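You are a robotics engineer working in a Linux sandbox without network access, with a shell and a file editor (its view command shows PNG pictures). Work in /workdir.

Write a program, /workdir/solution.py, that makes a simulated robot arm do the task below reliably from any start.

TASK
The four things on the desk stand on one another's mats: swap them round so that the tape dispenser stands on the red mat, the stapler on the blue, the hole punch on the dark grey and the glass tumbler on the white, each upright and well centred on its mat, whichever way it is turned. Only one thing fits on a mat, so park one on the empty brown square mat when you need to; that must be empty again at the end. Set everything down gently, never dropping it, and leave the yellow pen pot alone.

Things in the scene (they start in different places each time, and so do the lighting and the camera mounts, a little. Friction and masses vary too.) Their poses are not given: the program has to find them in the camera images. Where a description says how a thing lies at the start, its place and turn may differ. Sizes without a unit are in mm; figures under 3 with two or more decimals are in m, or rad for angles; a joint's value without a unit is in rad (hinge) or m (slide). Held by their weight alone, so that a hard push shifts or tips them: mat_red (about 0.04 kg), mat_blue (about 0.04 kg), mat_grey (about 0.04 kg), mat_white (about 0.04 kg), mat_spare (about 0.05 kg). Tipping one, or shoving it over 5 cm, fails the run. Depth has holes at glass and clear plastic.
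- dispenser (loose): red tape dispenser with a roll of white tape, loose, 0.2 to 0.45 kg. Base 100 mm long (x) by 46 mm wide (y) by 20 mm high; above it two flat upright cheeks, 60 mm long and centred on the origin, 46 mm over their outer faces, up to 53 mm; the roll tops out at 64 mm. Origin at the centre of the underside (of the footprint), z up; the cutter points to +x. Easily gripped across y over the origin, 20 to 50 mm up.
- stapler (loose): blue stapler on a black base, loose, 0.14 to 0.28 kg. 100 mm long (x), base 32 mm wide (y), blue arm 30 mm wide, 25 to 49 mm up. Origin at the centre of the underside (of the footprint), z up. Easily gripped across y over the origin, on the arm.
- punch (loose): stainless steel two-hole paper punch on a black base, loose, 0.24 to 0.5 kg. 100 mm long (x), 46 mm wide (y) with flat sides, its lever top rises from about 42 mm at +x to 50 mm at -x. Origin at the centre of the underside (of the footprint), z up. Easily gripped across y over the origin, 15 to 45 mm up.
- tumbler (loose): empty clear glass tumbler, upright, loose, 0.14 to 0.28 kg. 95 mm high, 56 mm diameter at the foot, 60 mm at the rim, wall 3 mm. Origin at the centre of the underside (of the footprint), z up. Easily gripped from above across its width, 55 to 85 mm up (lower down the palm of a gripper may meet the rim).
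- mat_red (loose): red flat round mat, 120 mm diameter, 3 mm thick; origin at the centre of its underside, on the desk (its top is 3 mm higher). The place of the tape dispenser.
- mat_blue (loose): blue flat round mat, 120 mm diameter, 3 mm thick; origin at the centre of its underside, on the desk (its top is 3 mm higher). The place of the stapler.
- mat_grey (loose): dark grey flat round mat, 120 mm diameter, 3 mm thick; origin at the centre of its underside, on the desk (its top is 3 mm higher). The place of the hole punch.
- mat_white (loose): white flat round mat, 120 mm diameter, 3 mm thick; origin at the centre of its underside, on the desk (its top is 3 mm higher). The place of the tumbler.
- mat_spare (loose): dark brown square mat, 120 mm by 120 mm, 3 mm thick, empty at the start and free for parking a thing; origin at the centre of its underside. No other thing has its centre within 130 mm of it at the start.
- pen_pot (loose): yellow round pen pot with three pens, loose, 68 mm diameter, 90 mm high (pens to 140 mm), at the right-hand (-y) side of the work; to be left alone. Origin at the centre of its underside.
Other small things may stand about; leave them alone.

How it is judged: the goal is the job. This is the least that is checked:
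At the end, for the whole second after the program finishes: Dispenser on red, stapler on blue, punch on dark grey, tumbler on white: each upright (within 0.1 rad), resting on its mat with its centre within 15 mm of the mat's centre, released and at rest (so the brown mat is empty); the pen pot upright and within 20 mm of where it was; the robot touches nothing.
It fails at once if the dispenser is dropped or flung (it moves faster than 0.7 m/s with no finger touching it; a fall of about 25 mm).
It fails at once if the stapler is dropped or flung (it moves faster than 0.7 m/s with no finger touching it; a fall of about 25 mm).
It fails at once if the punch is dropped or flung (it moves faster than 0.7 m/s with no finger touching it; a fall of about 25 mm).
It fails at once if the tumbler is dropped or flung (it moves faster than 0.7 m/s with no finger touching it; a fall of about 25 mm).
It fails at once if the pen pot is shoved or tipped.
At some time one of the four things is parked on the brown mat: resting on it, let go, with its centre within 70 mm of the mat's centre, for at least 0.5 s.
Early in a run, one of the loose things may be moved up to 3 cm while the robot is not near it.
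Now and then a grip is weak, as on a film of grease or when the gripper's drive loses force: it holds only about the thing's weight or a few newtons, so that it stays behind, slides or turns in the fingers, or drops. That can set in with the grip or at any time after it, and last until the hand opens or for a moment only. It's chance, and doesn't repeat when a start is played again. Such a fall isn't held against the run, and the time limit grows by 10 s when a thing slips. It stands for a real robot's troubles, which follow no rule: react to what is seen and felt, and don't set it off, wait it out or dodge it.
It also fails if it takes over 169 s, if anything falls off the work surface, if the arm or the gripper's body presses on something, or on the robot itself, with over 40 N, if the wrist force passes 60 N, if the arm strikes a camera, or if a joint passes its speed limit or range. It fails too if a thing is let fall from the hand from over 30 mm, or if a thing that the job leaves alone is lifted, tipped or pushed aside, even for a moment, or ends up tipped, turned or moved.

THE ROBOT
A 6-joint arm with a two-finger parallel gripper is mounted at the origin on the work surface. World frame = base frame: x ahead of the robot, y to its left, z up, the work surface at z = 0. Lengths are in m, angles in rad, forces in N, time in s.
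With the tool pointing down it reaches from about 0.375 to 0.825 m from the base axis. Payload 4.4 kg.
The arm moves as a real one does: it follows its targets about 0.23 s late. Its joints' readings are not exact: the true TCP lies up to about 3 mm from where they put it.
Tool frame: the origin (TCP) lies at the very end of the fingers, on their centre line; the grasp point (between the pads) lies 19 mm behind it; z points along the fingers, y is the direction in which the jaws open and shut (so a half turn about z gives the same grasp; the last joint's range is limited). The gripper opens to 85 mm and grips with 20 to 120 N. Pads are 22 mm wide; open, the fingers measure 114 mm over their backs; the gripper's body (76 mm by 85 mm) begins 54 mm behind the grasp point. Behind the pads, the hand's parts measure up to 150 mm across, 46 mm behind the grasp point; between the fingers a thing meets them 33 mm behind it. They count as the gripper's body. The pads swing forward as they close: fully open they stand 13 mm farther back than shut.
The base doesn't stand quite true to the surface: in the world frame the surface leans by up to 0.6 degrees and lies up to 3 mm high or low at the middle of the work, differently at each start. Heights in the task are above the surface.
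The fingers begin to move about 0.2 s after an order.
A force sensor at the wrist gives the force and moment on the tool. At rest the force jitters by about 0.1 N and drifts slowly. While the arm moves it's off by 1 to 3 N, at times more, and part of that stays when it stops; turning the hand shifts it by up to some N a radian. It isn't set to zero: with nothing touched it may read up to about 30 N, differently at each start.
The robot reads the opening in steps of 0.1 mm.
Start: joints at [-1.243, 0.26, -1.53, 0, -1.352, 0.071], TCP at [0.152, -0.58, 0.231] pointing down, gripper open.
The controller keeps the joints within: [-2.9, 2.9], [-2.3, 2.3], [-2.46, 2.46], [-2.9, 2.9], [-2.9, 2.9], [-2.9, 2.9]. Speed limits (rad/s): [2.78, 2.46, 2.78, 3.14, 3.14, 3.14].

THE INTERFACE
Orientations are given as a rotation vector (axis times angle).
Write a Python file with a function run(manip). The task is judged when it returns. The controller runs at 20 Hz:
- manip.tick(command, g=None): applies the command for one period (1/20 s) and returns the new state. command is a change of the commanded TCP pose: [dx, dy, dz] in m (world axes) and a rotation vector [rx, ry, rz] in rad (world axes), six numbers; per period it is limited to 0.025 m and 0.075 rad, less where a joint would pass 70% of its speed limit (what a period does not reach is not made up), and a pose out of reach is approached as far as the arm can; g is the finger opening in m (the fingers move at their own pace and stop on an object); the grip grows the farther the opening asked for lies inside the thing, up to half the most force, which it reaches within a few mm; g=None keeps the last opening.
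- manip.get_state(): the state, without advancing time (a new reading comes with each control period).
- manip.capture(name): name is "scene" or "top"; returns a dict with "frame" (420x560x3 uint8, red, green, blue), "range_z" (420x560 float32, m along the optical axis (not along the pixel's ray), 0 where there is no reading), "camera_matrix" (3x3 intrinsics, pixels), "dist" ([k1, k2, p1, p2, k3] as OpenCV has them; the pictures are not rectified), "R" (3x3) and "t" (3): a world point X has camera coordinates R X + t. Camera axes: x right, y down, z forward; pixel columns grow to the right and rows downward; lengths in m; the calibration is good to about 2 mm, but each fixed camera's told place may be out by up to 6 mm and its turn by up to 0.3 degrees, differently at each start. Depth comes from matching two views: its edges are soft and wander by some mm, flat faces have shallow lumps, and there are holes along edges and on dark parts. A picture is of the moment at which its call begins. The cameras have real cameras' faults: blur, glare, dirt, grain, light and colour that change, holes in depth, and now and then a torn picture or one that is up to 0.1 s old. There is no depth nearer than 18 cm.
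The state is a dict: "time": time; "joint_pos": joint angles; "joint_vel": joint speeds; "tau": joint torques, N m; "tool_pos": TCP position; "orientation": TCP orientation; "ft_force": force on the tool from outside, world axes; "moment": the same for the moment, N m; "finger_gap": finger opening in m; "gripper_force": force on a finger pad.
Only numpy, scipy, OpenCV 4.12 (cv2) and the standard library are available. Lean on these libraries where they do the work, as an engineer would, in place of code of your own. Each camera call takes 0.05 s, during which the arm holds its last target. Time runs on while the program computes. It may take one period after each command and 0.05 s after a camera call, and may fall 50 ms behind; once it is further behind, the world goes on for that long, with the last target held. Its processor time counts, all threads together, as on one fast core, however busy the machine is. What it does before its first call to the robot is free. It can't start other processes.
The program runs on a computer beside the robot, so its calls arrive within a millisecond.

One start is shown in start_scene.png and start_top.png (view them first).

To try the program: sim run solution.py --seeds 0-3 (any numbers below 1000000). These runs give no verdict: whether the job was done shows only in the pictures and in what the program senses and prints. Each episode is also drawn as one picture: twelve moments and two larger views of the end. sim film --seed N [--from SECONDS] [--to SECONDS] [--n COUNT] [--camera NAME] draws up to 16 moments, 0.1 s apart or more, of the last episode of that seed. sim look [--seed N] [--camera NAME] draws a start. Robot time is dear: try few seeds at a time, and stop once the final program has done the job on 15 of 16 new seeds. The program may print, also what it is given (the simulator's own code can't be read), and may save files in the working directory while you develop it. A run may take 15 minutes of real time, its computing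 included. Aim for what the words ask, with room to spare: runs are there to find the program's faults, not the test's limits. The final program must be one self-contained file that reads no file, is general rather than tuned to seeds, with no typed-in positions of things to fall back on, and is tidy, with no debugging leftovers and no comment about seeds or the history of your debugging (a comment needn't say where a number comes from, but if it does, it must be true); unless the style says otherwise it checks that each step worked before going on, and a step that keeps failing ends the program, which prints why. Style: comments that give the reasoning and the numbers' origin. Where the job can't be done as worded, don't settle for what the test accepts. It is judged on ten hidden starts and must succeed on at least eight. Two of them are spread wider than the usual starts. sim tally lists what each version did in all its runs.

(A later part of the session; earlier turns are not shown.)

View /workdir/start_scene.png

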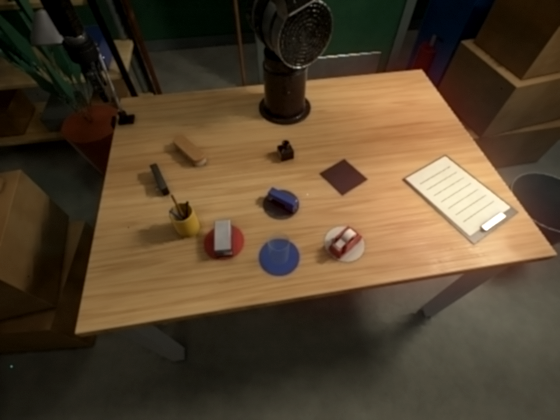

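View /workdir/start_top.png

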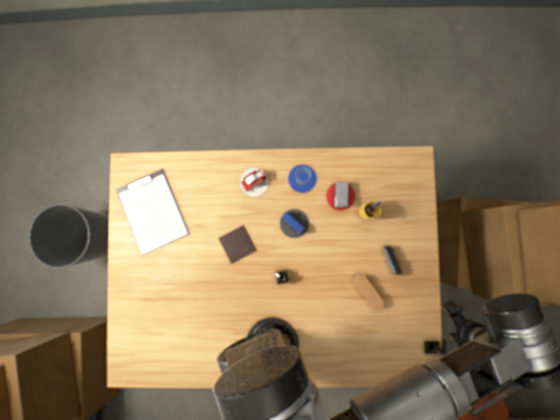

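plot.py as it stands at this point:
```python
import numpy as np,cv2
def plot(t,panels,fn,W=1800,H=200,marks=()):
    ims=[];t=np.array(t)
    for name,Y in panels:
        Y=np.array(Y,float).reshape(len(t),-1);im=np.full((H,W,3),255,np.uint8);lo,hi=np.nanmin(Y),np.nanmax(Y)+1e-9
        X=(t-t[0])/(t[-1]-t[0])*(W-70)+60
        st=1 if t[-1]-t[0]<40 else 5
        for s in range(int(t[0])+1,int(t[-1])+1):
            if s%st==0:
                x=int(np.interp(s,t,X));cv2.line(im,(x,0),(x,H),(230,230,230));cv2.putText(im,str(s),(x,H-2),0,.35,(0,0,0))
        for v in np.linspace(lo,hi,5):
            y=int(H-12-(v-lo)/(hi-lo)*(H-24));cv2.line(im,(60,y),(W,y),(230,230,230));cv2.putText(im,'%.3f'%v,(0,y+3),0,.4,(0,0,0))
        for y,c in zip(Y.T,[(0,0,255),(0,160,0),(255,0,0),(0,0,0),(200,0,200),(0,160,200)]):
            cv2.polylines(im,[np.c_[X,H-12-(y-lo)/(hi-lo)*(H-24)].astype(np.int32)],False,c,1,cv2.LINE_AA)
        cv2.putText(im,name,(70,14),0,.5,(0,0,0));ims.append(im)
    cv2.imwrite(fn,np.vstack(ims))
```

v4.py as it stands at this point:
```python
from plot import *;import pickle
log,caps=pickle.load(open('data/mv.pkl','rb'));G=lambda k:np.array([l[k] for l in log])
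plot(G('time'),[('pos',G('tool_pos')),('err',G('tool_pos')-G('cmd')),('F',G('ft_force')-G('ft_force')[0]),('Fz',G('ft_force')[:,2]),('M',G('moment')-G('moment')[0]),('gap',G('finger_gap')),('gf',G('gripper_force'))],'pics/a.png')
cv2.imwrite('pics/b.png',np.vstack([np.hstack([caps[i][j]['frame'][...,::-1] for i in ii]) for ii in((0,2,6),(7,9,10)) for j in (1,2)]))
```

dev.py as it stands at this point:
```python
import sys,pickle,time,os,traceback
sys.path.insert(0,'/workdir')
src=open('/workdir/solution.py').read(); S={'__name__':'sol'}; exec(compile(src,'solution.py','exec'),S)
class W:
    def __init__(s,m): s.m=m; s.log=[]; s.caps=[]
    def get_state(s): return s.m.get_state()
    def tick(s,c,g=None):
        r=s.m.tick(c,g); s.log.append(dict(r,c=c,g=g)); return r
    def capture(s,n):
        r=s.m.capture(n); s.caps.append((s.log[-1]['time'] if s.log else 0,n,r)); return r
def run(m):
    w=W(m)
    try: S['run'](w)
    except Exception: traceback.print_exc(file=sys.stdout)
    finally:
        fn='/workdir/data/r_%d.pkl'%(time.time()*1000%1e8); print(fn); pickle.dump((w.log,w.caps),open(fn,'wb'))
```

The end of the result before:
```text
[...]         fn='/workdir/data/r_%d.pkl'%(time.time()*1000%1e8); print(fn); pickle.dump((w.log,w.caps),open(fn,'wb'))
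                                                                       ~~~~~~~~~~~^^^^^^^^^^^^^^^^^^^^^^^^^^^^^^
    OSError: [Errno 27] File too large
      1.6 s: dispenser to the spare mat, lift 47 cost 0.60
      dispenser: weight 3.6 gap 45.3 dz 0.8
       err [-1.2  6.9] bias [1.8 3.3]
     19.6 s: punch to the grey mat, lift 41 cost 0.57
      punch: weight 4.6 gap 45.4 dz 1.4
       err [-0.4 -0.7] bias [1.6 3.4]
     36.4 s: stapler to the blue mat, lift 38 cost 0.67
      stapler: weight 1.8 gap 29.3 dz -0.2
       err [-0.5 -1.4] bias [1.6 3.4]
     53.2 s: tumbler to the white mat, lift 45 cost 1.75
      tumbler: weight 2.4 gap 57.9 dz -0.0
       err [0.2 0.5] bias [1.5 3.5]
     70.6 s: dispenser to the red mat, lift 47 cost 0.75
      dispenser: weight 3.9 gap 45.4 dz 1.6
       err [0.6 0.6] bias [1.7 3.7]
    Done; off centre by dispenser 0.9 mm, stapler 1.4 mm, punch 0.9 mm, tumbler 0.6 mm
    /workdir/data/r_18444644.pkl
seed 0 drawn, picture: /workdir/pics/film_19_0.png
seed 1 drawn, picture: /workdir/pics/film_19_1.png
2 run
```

```bash
cd /workdir; ls -la data/r_*; wc -l solution.py; cat > rd.py <<'E'
import pickle,sys,numpy as np
class U(pickle._Unpickler):
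    pass
def load(fn):
    u=U(open(fn,'rb'))
    try: r=u.load(); return r[0] if isinstance(r,tuple) else r
    except Exception:
        return next(v for v in u.memo.values() if isinstance(v,list) and v and isinstance(v[0],dict) and 'time' in v[0])
if __name__=='__main__':
    from plot import plot
    log=load(sys.argv[1]); a,b=map(float,sys.argv[2:4]) if len(sys.argv)>3 else (0,999)
    c=np.cumsum([l['c'][:3] for l in log],0)+log[0]['tool_pos']
    for l,x in zip(log,c): l['cmd']=x
    log=[l for l in log if a<=l['time']<=b];G=lambda k:np.array([l[k] for l in log])
    F=G('ft_force')-G('ft_force')[0]
    if len(sys.argv)>4:
        for l,f in zip(log,F): print('%.2f z %.2f cmd %.2f'%(l['time'],l['tool_pos'][2]*1e3,l['cmd'][2]*1e3),f.round(1),'gap %.1f gf %.1f'%(l['finger_gap']*1e3,l['gripper_force']),(l['moment']-log[0]['moment']).round(2))
    else: plot(G('time'),[('xy',G('tool_pos')[:,:2]),('z',np.c_[G('tool_pos')[:,2],G('cmd')[:,2]].clip(-1,.13)),('F',F),('Fclip',F.clip(-7,7)),('M',(G('moment')-G('moment')[0]).clip(-.6,.6)),('gap',G('finger_gap')),('gf',G('gripper_force'))],'pics/a.png')
E
python3 rd.py data/r_18395391.pkl;  python3 rd.py data/r_18395391.pkl 43.6 46 t;  python3 rd.py data/r_18444644.pkl 14 17 t
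python3 - <<'E'
s=open('/workdir/dev.py').read()
s=s.replace("pickle.dump((w.log,w.caps),open(fn,'wb'))","pickle.dump(w.log,open(fn,'wb'))\n        for t in sorted({c[0] for c in w.caps}): pickle.dump([c[1:] for c in w.caps if c[0]==t][:20],open(fn[:-4]+'_%05.1f.cap'%t,'wb'))")
open('/workdir/dev.py','w').write(s)
E
df -h . | tail -1
```

View /workdir/pics/a.png

```text
-rw-r--r-- 1 agent agent 67108864 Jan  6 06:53 data/r_18395391.pkl
-rw-r--r-- 1 agent agent 67108864 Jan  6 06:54 data/r_18444644.pkl
888 solution.py
43.62 z 44.54 cmd 36.03 [0. 0. 0.] gap 29.3 gf 59.3 [0. 0. 0.]
43.67 z 42.81 cmd 34.60 [-0.1 -0.4  0.1] gap 29.3 gf 59.3 [0.01 0.01 0.  ]
43.72 z 40.97 cmd 33.17 [-0.7 -0.3 -0.2] gap 29.3 gf 59.3 [-0.01  0.02  0.01]
43.77 z 39.19 cmd 31.74 [-0.5 -0.3  0.2] gap 29.3 gf 59.3 [-0.01  0.02 -0.  ]
43.82 z 37.50 cmd 30.43 [-0.2 -0.1 -0.2] gap 29.3 gf 59.3 [-0.01  0.02 -0.01]
43.87 z 35.90 cmd 29.48 [-0.6 -0.5 -0.1] gap 29.3 gf 59.3 [ 0.01  0.02 -0.  ]
43.92 z 34.40 cmd 29.00 [-0.2 -0.3 -0.1] gap 29.3 gf 59.3 [ 0.01  0.01 -0.01]
43.97 z 33.02 cmd 28.88 [-0.3 -0.2  0.2] gap 29.3 gf 59.3 [-0.    0.   -0.01]
44.02 z 31.78 cmd 28.64 [-0.4 -0.4 -0. ] gap 29.3 gf 59.3 [-0.01  0.01  0.01]
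44.07 z 30.73 cmd 28.15 [-0.3 -0.5 -0.3] gap 29.3 gf 59.3 [-0.01  0.02  0.01]
44.12 z 29.96 cmd 27.66 [-0.3 -0.3 -0.1] gap 29.3 gf 59.3 [-0.    0.02  0.  ]
44.17 z 29.45 cmd 27.18 [-0.2 -0.1 -0.2] gap 29.3 gf 59.3 [-0.    0.01 -0.  ]
44.22 z 29.12 cmd 26.69 [-0.2 -0.2 -0.3] gap 29.3 gf 59.3 [-0.    0.01 -0.  ]
44.27 z 28.87 cmd 26.20 [-0.4 -0.2 -0.2] gap 29.3 gf 59.3 [-0.    0.01  0.01]
44.32 z 28.62 cmd 25.71 [-0.5 -0.1 -0.2] gap 29.3 gf 59.3 [0.01 0.01 0.  ]
44.37 z 28.31 cmd 25.22 [-0.6 -0.1 -0.3] gap 29.3 gf 59.3 [-0.01  0.01  0.  ]
44.42 z 27.90 cmd 24.74 [-0.6 -0.1 -0.1] gap 29.3 gf 59.3 [0.01 0.01 0.  ]
44.47 z 27.39 cmd 24.25 [-0.4 -0.1 -0.3] gap 29.3 gf 59.3 [-0.    0.02  0.  ]
44.52 z 26.81 cmd 23.76 [-0.1  0.  -0.1] gap 29.3 gf 59.3 [0.   0.   0.01]
44.57 z 26.19 cmd 23.27 [-0.5 -0.1 -0.2] gap 29.3 gf 59.3 [ 0.01  0.02 -0.  ]
44.62 z 25.55 cmd 22.79 [-0.4 -0.3  0. ] gap 29.3 gf 59.3 [0.01 0.01 0.01]
44.67 z 24.95 cmd 22.30 [-0.3 -0.2  0. ] gap 29.3 gf 59.3 [0.01 0.02 0.  ]
44.72 z 24.38 cmd 21.81 [-0.3 -0.1 -0.2] gap 29.3 gf 59.3 [0.   0.01 0.  ]
44.77 z 23.86 cmd 21.32 [-0.5 -0.1 -0.1] gap 29.3 gf 59.3 [0.01 0.01 0.  ]
44.82 z 23.37 cmd 20.83 [-0.4 -0.1 -0. ] gap 29.3 gf 59.3 [ 0.    0.01 -0.01]
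44.87 z 22.91 cmd 20.35 [-0.4 -0.3 -0.2] gap 29.3 gf 59.3 [0.   0.01 0.  ]
44.92 z 22.47 cmd 19.86 [-0.4  0.1 -0.1] gap 29.3 gf 59.3 [ 0.    0.01 -0.  ]
44.97 z 22.04 cmd 19.37 [-0.2 -0.2 -0.4] gap 29.3 gf 59.3 [-0.    0.01 -0.01]
45.02 z 21.59 cmd 18.88 [-0.2 -0.3  0.1] gap 29.3 gf 59.3 [-0.    0.01 -0.01]
45.07 z 21.11 cmd 18.40 [-0.3 -0.3 -0.1] gap 29.3 gf 59.3 [-0.01  0.01  0.  ]
45.12 z 20.76 cmd 17.91 [-6.1  2.9 29.8] gap 29.3 gf 63.2 [0.29 1.03 0.01]
45.17 z 20.65 cmd 20.73 [-9.6  6.9 62.9] gap 29.3 gf 67.4 [0.93 1.6  0.02]
14.04 z 30.10 cmd 27.85 [0. 0. 0.] gap 45.1 gf 61.7 [0. 0. 0.]
14.09 z 29.78 cmd 27.36 [-0.1  0.1  0. ] gap 45.1 gf 61.7 [-0.01 -0.   -0.  ]
14.14 z 29.55 cmd 26.87 [-0.1  0.1  0. ] gap 45.1 gf 61.7 [-0.01 -0.01 -0.  ]
14.19 z 29.33 cmd 26.39 [0.2 0.  0.3] gap 45.1 gf 61.7 [-0.01 -0.01  0.  ]
14.24 z 29.00 cmd 25.90 [0.1 0.2 0.2] gap 45.1 gf 61.7 [-0.    0.01  0.02]
14.29 z 28.61 cmd 25.41 [-0.   0.3  0.2] gap 45.1 gf 61.7 [-0.    0.   -0.01]
14.34 z 28.09 cmd 24.92 [-0.2  0.1  0.2] gap 45.1 gf 61.7 [-0.01  0.   -0.  ]
14.39 z 27.51 cmd 24.44 [-0.1 -0.  -0. ] gap 45.1 gf 61.7 [-0.01  0.01 -0.01]
14.44 z 26.90 cmd 23.95 [-0.3  0.2 -0.4] gap 45.1 gf 61.7 [ 0.   -0.01 -0.  ]
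14.49 z 26.26 cmd 23.46 [-0.1  0.2 -0.1] gap 45.1 gf 61.7 [-0.  0.  0.]
14.54 z 25.64 cmd 22.97 [-0.1  0.3 -0.1] gap 45.1 gf 61.7 [0.   0.   0.01]
14.59 z 25.06 cmd 22.48 [ 0.   0.3 -0.3] gap 45.1 gf 61.7 [-0.   -0.01  0.01]
14.64 z 24.53 cmd 22.00 [-0.1  0.3  0. ] gap 45.1 gf 61.7 [-0. -0. -0.]
14.69 z 24.05 cmd 21.51 [ 0.   0.  -0.2] gap 45.1 gf 61.7 [-0.01  0.   -0.  ]
14.74 z 23.57 cmd 21.02 [-0.  -0.   0.1] gap 45.1 gf 61.7 [0.   0.   0.01]
14.79 z 23.14 cmd 20.53 [ 0.2 -0.1 -0. ] gap 45.1 gf 61.7 [-0.01  0.    0.01]
14.84 z 22.70 cmd 20.04 [0.1 0.2 0.1] gap 45.1 gf 61.7 [ 0.   -0.    0.01]
14.89 z 22.42 cmd 19.56 [-2.   3.4 17.2] gap 45.1 gf 63.9 [ 0.22  0.6  -0.05]
14.94 z 22.32 cmd 22.43 [-3.7  5.6 32. ] gap 45.1 gf 65.7 [ 0.43  1.09 -0.06]
14.99 z 22.33 cmd 22.43 [-4.   5.6 32.2] gap 45.1 gf 65.8 [ 0.42  1.18 -0.05]
15.04 z 22.34 cmd 22.43 [-4.   5.5 32.2] gap 45.1 gf 65.8 [ 0.42  1.18 -0.05]
15.09 z 22.33 cmd 22.43 [-4.1  5.4 32.3] gap 45.1 gf 65.8 [ 0.42  1.18 -0.05]
15.14 z 22.33 cmd 22.43 [-4.   5.5 32.2] gap 45.1 gf 65.8 [ 0.43  1.17 -0.05]
15.19 z 22.33 cmd 22.43 [-4.1  5.5 32.2] gap 45.1 gf 65.8 [ 0.42  1.18 -0.05]
15.24 z 22.33 cmd 22.43 [-4.   5.6 32.2] gap 45.1 gf 65.8 [ 0.41  1.18 -0.06]
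15.29 z 22.19 cmd 22.43 [0.3 0.4 4.7] gap 51.1 gf 0.0 [ 0.02 -0.03  0.  ]
15.34 z 22.16 cmd 22.43 [0.2 0.2 3.8] gap 58.3 gf 0.0 [ 0.01 -0.02 -0.  ]
15.39 z 22.15 cmd 22.43 [-0.   0.1  3.8] gap 65.5 gf 0.0 [ 0.   -0.01 -0.  ]
15.44 z 22.14 cmd 22.43 [0.  0.1 4. ] gap 69.8 gf 0.0 [ 0.01 -0.    0.  ]
15.49 z 22.14 cmd 22.43 [0.  0.1 3.7] gap 70.0 gf 0.0 [ 0.01 -0.01 -0.  ]
15.54 z 22.15 cmd 22.43 [0.  0.1 3.7] gap 70.0 gf 0.0 [ 0.   -0.01  0.  ]
15.59 z 22.13 cmd 22.66 [0.  0.1 3.7] gap 70.0 gf 0.0 [0.01 0.   0.  ]
15.64 z 22.16 cmd 23.71 [-0.1  0.1  3.8] gap 70.0 gf 0.0 [0.01 0.   0.  ]
15.69 z 22.15 cmd 26.33 [0.1 0.3 3.7] gap 70.0 gf 0.0 [ 0.03 -0.   -0.  ]
15.74 z 22.16 cmd 31.12 [-0.1  0.4  3.6] gap 70.0 gf 0.0 [ 0.01 -0.01 -0.01]
15.79 z 22.15 cmd 38.30 [0.  0.1 3.7] gap 70.0 gf 0.0 [ 0.   -0.   -0.01]
15.84 z 22.23 cmd 47.65 [ 0.5 -0.1  3.1] gap 70.0 gf 0.0 [ 0.01 -0.06 -0.  ]
15.89 z 23.24 cmd 58.56 [-0.   0.   2.6] gap 70.0 gf 0.0 [ 0.01 -0.01 -0.  ]
15.94 z 26.08 cmd 70.31 [ 0.5 -0.3  2.9] gap 70.0 gf 0.0 [ 0.   -0.   -0.01]
15.99 z 31.22 cmd 82.28 [-0.3 -0.3  2.5] gap 70.0 gf 0.0 [ 0.01  0.   -0.01]
16.04 z 39.13 cmd 94.24 [-0.4 -0.2  1.8] gap 70.0 gf 0.0 [ 0.01  0.01 -0.  ]
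16.09 z 50.07 cmd 106.21 [-1.1 -0.7  2.3] gap 70.0 gf 0.0 [0.   0.01 0.  ]
16.14 z 63.11 cmd 118.18 [-0.8 -0.2  3.1] gap 70.0 gf 0.0 [ 0.01 -0.02 -0.  ]
16.19 z 76.93 cmd 130.15 [-0.2 -0.1  3.4] gap 70.0 gf 0.0 [ 0.01 -0.02 -0.  ]
16.24 z 90.62 cmd 142.12 [0.2 1.2 3.6] gap 70.0 gf 0.0 [ 0.01 -0.03 -0.  ]
16.29 z 103.68 cmd 153.86 [0.4 0.4 4.2] gap 70.0 gf 0.0 [ 0.   -0.01  0.01]
16.34 z 116.10 cmd 164.78 [-0.3 -0.   4.2] gap 70.0 gf 0.0 [ 0.   -0.01 -0.  ]
16.39 z 127.96 cmd 174.13 [0.4 0.5 3.9] gap 70.0 gf 0.0 [ 0.01 -0.01  0.01]
16.44 z 139.40 cmd 181.31 [-0.2  0.4  4. ] gap 70.0 gf 0.0 [ 0.02  0.   -0.  ]
16.49 z 150.39 cmd 186.10 [-0.4  0.   3.8] gap 70.0 gf 0.0 [ 0.   -0.01  0.01]
16.54 z 160.63 cmd 188.72 [-0.5 -0.2  3.9] gap 70.0 gf 0.0 [ 0.01  0.   -0.  ]
16.59 z 169.81 cmd 189.77 [-0.3  0.4  4.3] gap 70.0 gf 0.0 [0.02 0.   0.  ]
16.64 z 177.41 cmd 190.00 [ 0.3 -0.2  4.6] gap 70.0 gf 0.0 [ 0.01  0.   -0.01]
16.69 z 183.14 cmd 190.00 [ 0.5 -0.2  4.7] gap 70.0 gf 0.0 [0.01 0.   0.  ]
16.74 z 186.77 cmd 190.00 [0.1 0.4 4.6] gap 70.0 gf 0.0 [ 0.01 -0.01 -0.  ]
16.79 z 188.47 cmd 190.00 [ 0.1 -0.   4. ] gap 70.0 gf 0.0 [ 0.   -0.01  0.  ]
16.84 z 189.13 cmd 190.00 [0.2 0.1 3.7] gap 70.0 gf 0.0 [ 0.   -0.01 -0.  ]
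16.89 z 189.22 cmd 190.00 [ 0.1 -0.   3.6] gap 70.0 gf 0.0 [-0.    0.    0.01]
16.94 z 189.20 cmd 190.00 [-0.  -0.8  4.1] gap 70.0 gf 0.0 [-0.05 -0.   -0.  ]
16.99 z 189.26 cmd 190.00 [-0.4 -1.3  3.8] gap 70.0 gf 0.0 [-0.08  0.   -0.  ]
/dev/vda        252G  2.7G   79G   4% /
```

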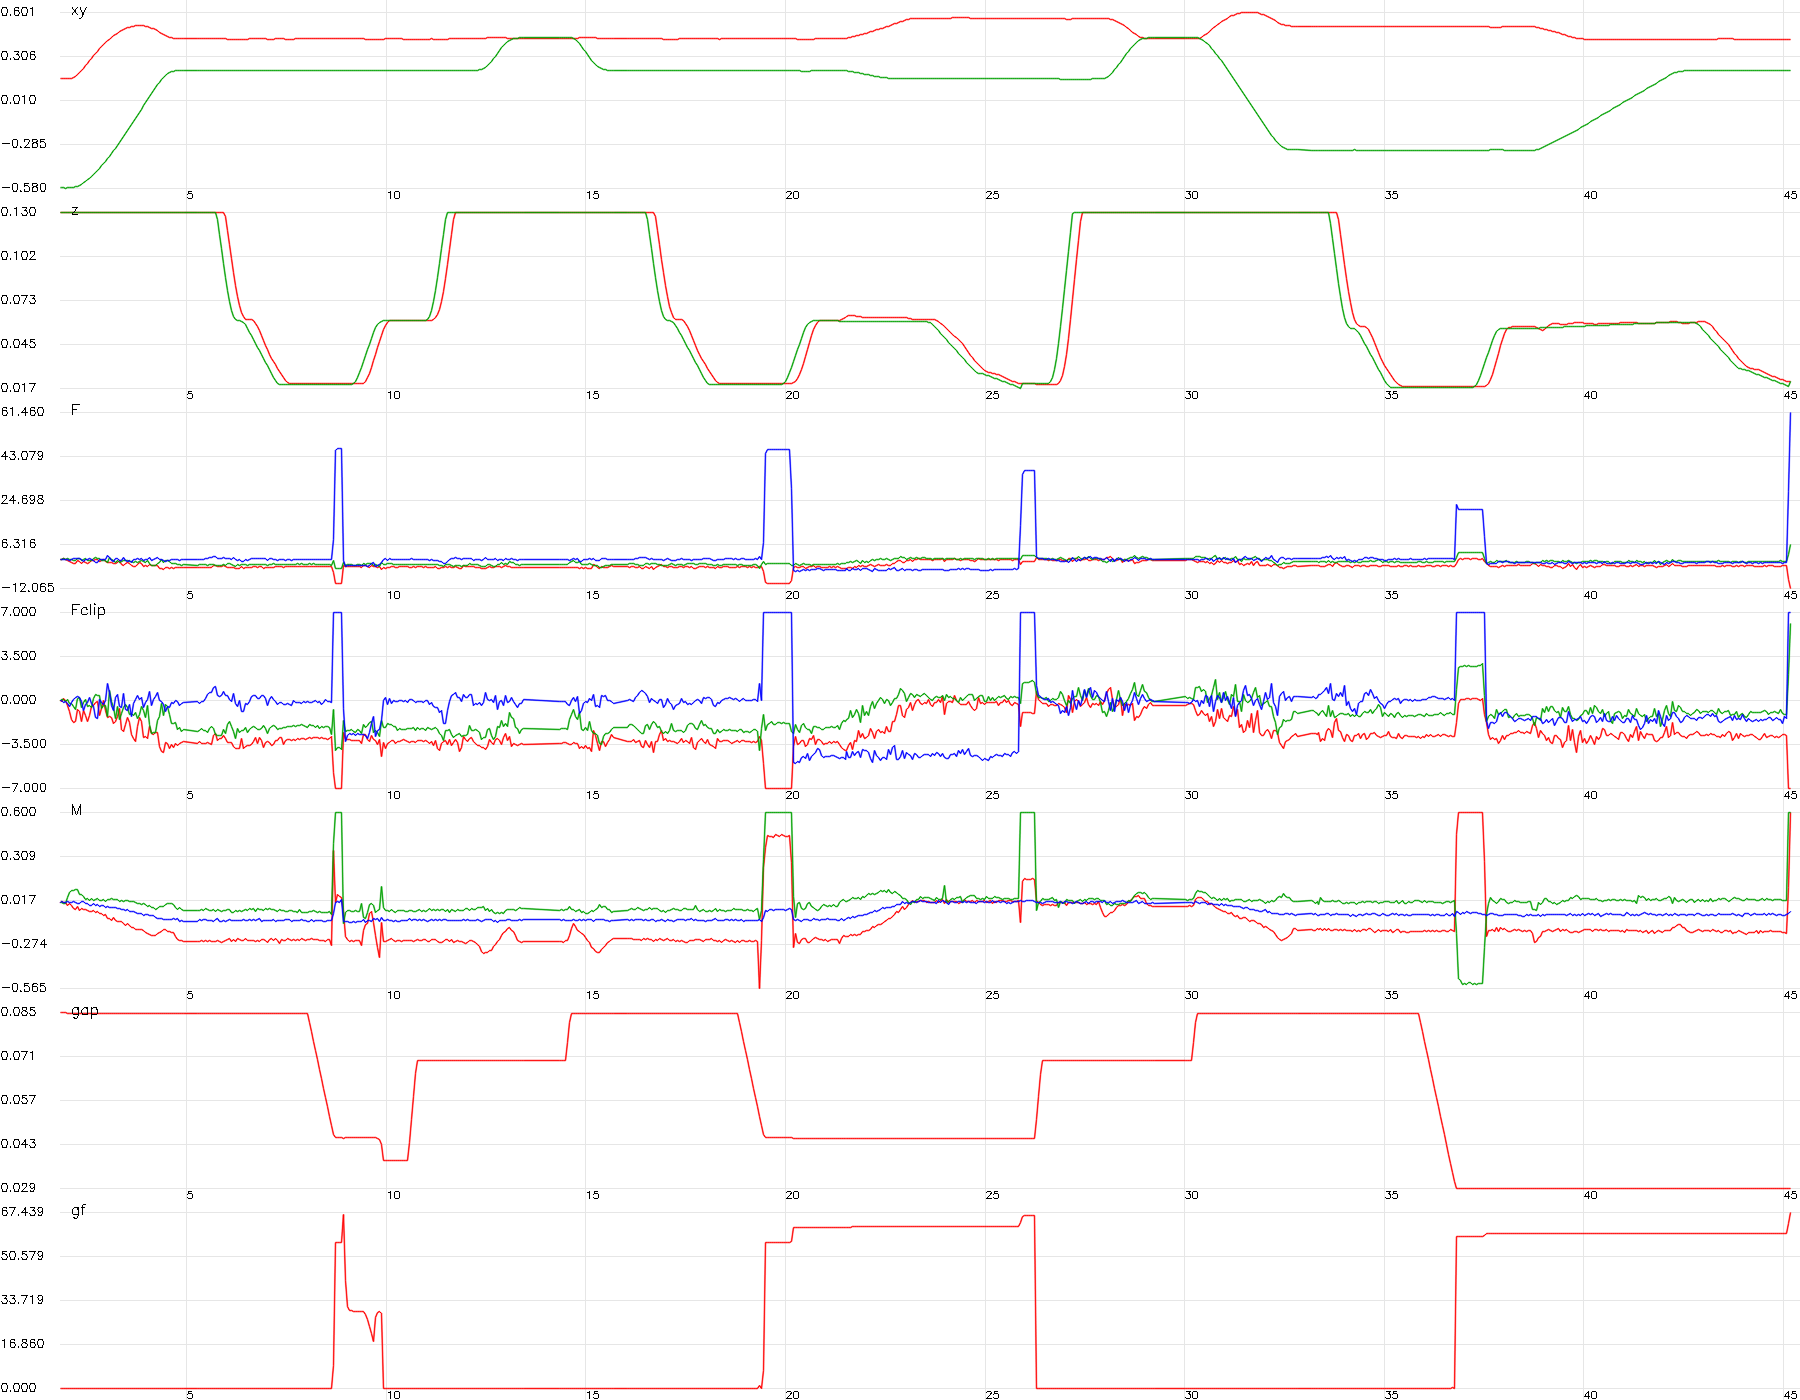

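```bash
cd /workdir; cat > ex1.py <<'E'
exec(open('/workdir/dev.py').read())
def job(m):
    arm,desk=S['Arm'](m),S['Desk'](m); desk.survey(); np=S['np']
    for name in ('punch','stapler','tumbler'):
        mv=S['plan_move'](desk,name,desk.mat_under(name),arm.target[3]); c=S['Carry'](arm,desk,mv); c.reach(); w=c.thing.width
        for g in np.arange(mv.pick_gap,w+.002,-.003): arm.tick(gap=g)
        def show(tag): print(name,tag,'z %.2f cmd %.2f gap %.1f gf %.1f'%(arm.pose()[2]*1e3,arm.target[2]*1e3,arm.state['finger_gap']*1e3,arm.state['gripper_force']),(arm.force(1)-c.tare).round(1))
        for d in (-1,0,.5,1,1.5,2,3,4):
            arm.wait(.4,w-d/1e3); show('in %.1f'%d)
            if arm.state['gripper_force']>28:break
        z=arm.target[2]; arm.to_height(z+.01,.03); arm.wait(.4); show('up')
        for d in (4,3,2,1.5,1,.5):
            arm.wait(.4,w-d/1e3); show('air %.1f'%d)
            if arm.state['gripper_force']<16:break
        arm.to_height(z+.003,.02); h=arm.force(3)[2]
        arm.to_height(z-.005,.004,stop=lambda:arm.force(1)[2]-h>2,ramp=.05); show('touch')
        t=arm.pose();t[2]+=.0007
        for i in range(8): arm.tick(t); show('h')
        arm.wait(.6,.08)
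S['run']=job
E
sim run ex1.py --seeds 1
```

```text
seed 1: ran (45.64 s, 0.94 s of it while the program computed)
  peaks (forces smoothed over 0.04 s; joint_speed as a share of its limit): {'wrist_N': 38.83, 'joint_speed': 0.4}
  printed:
    punch in -1.0 z 14.77 cmd 14.27 gap 47.0 gf 0.6 [ 1.1 -0.8  0.9]
    punch in 0.0 z 14.84 cmd 14.27 gap 46.3 gf 13.8 [-1.1 -1.5 12.3]
    punch in 0.5 z 14.87 cmd 14.27 gap 46.1 gf 24.6 [-3.9 -1.9 20.3]
    punch in 1.0 z 14.90 cmd 14.27 gap 45.8 gf 36.7 [-6.4 -2.6 28.6]
    punch up z 24.35 cmd 24.27 gap 45.7 gf 36.3 [ 0.2  0.  -4.6]
    punch air 4.0 z 24.36 cmd 24.27 gap 45.1 gf 62.2 [ 0.3  0.2 -4.8]
    punch air 3.0 z 24.35 cmd 24.27 gap 45.1 gf 62.2 [ 0.2 -0.  -4.8]
    punch air 2.0 z 25.45 cmd 24.27 gap 45.1 gf 62.3 [ 0.3 -0.2 -4.6]
    punch air 1.5 z 25.45 cmd 24.27 gap 45.1 gf 62.3 [ 0.3 -0.2 -4.6]
    punch air 1.0 z 25.47 cmd 24.27 gap 45.3 gf 61.0 [ 0.2 -0.  -4.7]
    punch air 0.5 z 25.47 cmd 24.27 gap 45.7 gf 38.8 [ 0.1 -0.2 -4.6]
    punch touch z 15.08 cmd 13.27 gap 45.7 gf 39.6 [0.6 0.1 0.7]
    punch h z 15.02 cmd 15.78 gap 45.7 gf 40.8 [ 0.2 -0.1 17.1]
    punch h z 15.00 cmd 15.78 gap 45.7 gf 40.8 [ 0.2 -0.2 17.3]
    punch h z 15.02 cmd 15.78 gap 45.7 gf 40.8 [ 0.1 -0.2 17.3]
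    punch h z 15.00 cmd 15.78 gap 45.7 gf 40.8 [ 0.3 -0.  17.3]
    punch h z 15.02 cmd 15.78 gap 45.7 gf 40.8 [ 0.3 -0.2 17.3]
    punch h z 15.00 cmd 15.78 gap 45.7 gf 40.8 [ 0.3 -0.1 17.2]
    punch h z 15.00 cmd 15.78 gap 45.7 gf 40.8 [ 0.1 -0.2 17.3]
    punch h z 15.00 cmd 15.78 gap 45.7 gf 40.8 [ 0.3 -0.2 17.4]
    stapler in -1.0 z 17.92 cmd 17.31 gap 31.0 gf 0.4 [-0.4  0.5  0.9]
    stapler in 0.0 z 17.93 cmd 17.31 gap 30.1 gf 3.8 [ 0.  -0.3  2.7]
    stapler in 0.5 z 17.97 cmd 17.31 gap 29.8 gf 15.8 [-1.4 -0.2 10.2]
    stapler in 1.0 z 17.98 cmd 17.31 gap 29.7 gf 29.7 [-3.6 -0.3 18.3]
    stapler up z 27.34 cmd 27.31 gap 29.7 gf 29.3 [ 0.4 -0.1 -1.6]
    stapler air 4.0 z 27.34 cmd 27.31 gap 29.2 gf 59.9 [ 0.3 -0.1 -1.7]
    stapler air 3.0 z 28.48 cmd 27.31 gap 29.2 gf 59.9 [ 0.2  0.1 -1.5]
    stapler air 2.0 z 28.46 cmd 27.31 gap 29.2 gf 59.9 [ 0.3  0.1 -1.6]
    stapler air 1.5 z 27.86 cmd 27.31 gap 29.2 gf 59.9 [ 0.2 -0.2 -1.6]
    stapler air 1.0 z 27.70 cmd 27.31 gap 29.3 gf 56.9 [ 0.1 -0.1 -1.6]
    stapler air 0.5 z 27.69 cmd 27.31 gap 29.7 gf 28.7 [ 0.4 -0.  -1.6]
    stapler touch z 18.05 cmd 16.51 gap 29.7 gf 29.7 [0.4 0.7 6.6]
    stapler h z 17.97 cmd 18.75 gap 29.7 gf 31.3 [-2.   6.  20.5]
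    stapler h z 17.97 cmd 18.75 gap 29.7 gf 31.5 [-1.9  6.3 23.4]
    stapler h z 17.97 cmd 18.75 gap 29.7 gf 31.5 [-2.   6.3 23.3]
    stapler h z 17.97 cmd 18.75 gap 29.7 gf 31.5 [-2.   6.2 23.2]
    stapler h z 17.96 cmd 18.75 gap 29.7 gf 31.5 [-1.9  6.2 23.4]
    stapler h z 17.96 cmd 18.75 gap 29.7 gf 31.5 [-1.9  6.2 23.4]
    stapler h z 17.97 cmd 18.75 gap 29.7 gf 31.6 [-2.   6.3 23.2]
    stapler h z 17.96 cmd 18.75 gap 29.7 gf 31.6 [-1.9  6.3 23.2]
    tumbler in -1.0 z 55.28 cmd 54.91 gap 61.0 gf 0.2 [ 0.2 -0.5  0.5]
    tumbler in 0.0 z 55.28 cmd 54.91 gap 60.0 gf 0.0 [-0.  -0.1  0.1]
    tumbler in 0.5 z 55.29 cmd 54.91 gap 59.5 gf 0.3 [ 0.4 -0.4  0.7]
    tumbler in 1.0 z 55.30 cmd 54.91 gap 59.1 gf 1.9 [0.7 0.9 2.8]
    tumbler in 1.5 z 55.35 cmd 54.91 gap 58.7 gf 9.2 [-0.9  2.2 11.4]
    tumbler in 2.0 z 55.38 cmd 54.91 gap 58.4 gf 19.9 [-2.3  3.2 20.6]
    tumbler in 3.0 z 55.49 cmd 54.91 gap 57.9 gf 46.1 [-4.3  4.6 38.3]
    tumbler up z 64.08 cmd 64.91 gap 57.9 gf 49.0 [ 0.  -0.1 -2.5]
    tumbler air 4.0 z 65.87 cmd 64.91 gap 57.7 gf 64.0 [-0.3  0.2 -2.4]
    tumbler air 3.0 z 65.86 cmd 64.91 gap 57.7 gf 64.0 [-0.2  0.3 -2.4]
    tumbler air 2.0 z 65.85 cmd 64.91 gap 58.2 gf 34.1 [-0.2  0.1 -2.5]
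    tumbler air 1.5 z 65.85 cmd 64.91 gap 58.6 gf 13.9 [-0.1  0.2 -2.4]
    tumbler touch z 55.50 cmd 54.30 gap 58.6 gf 13.9 [-0.4  0.   0.6]
    tumbler h z 55.46 cmd 56.20 gap 58.6 gf 14.1 [-1.2  0.5  6.1]
    tumbler h z 55.45 cmd 56.20 gap 58.6 gf 14.1 [-1.4  0.8  6. ]
    tumbler h z 55.45 cmd 56.20 gap 58.6 gf 14.1 [-1.3  0.7  6.1]
    tumbler h z 55.45 cmd 56.20 gap 58.6 gf 14.1 [-1.3  0.7  5.9]
    tumbler h z 55.45 cmd 56.20 gap 58.6 gf 14.0 [-0.7  0.3  5.6]
    tumbler h z 55.45 cmd 56.20 gap 58.6 gf 13.9 [-0.6  0.4  5.6]
    tumbler h z 55.45 cmd 56.20 gap 58.6 gf 13.9 [-0.6  0.3  5.5]
    tumbler h z 55.44 cmd 56.20 gap 58.6 gf 13.9 [-0.7  0.4  5.5]
    /workdir/data/r_18548340.pkl
seed 1 drawn, picture: /workdir/pics/film_20_1.png
1 run
```

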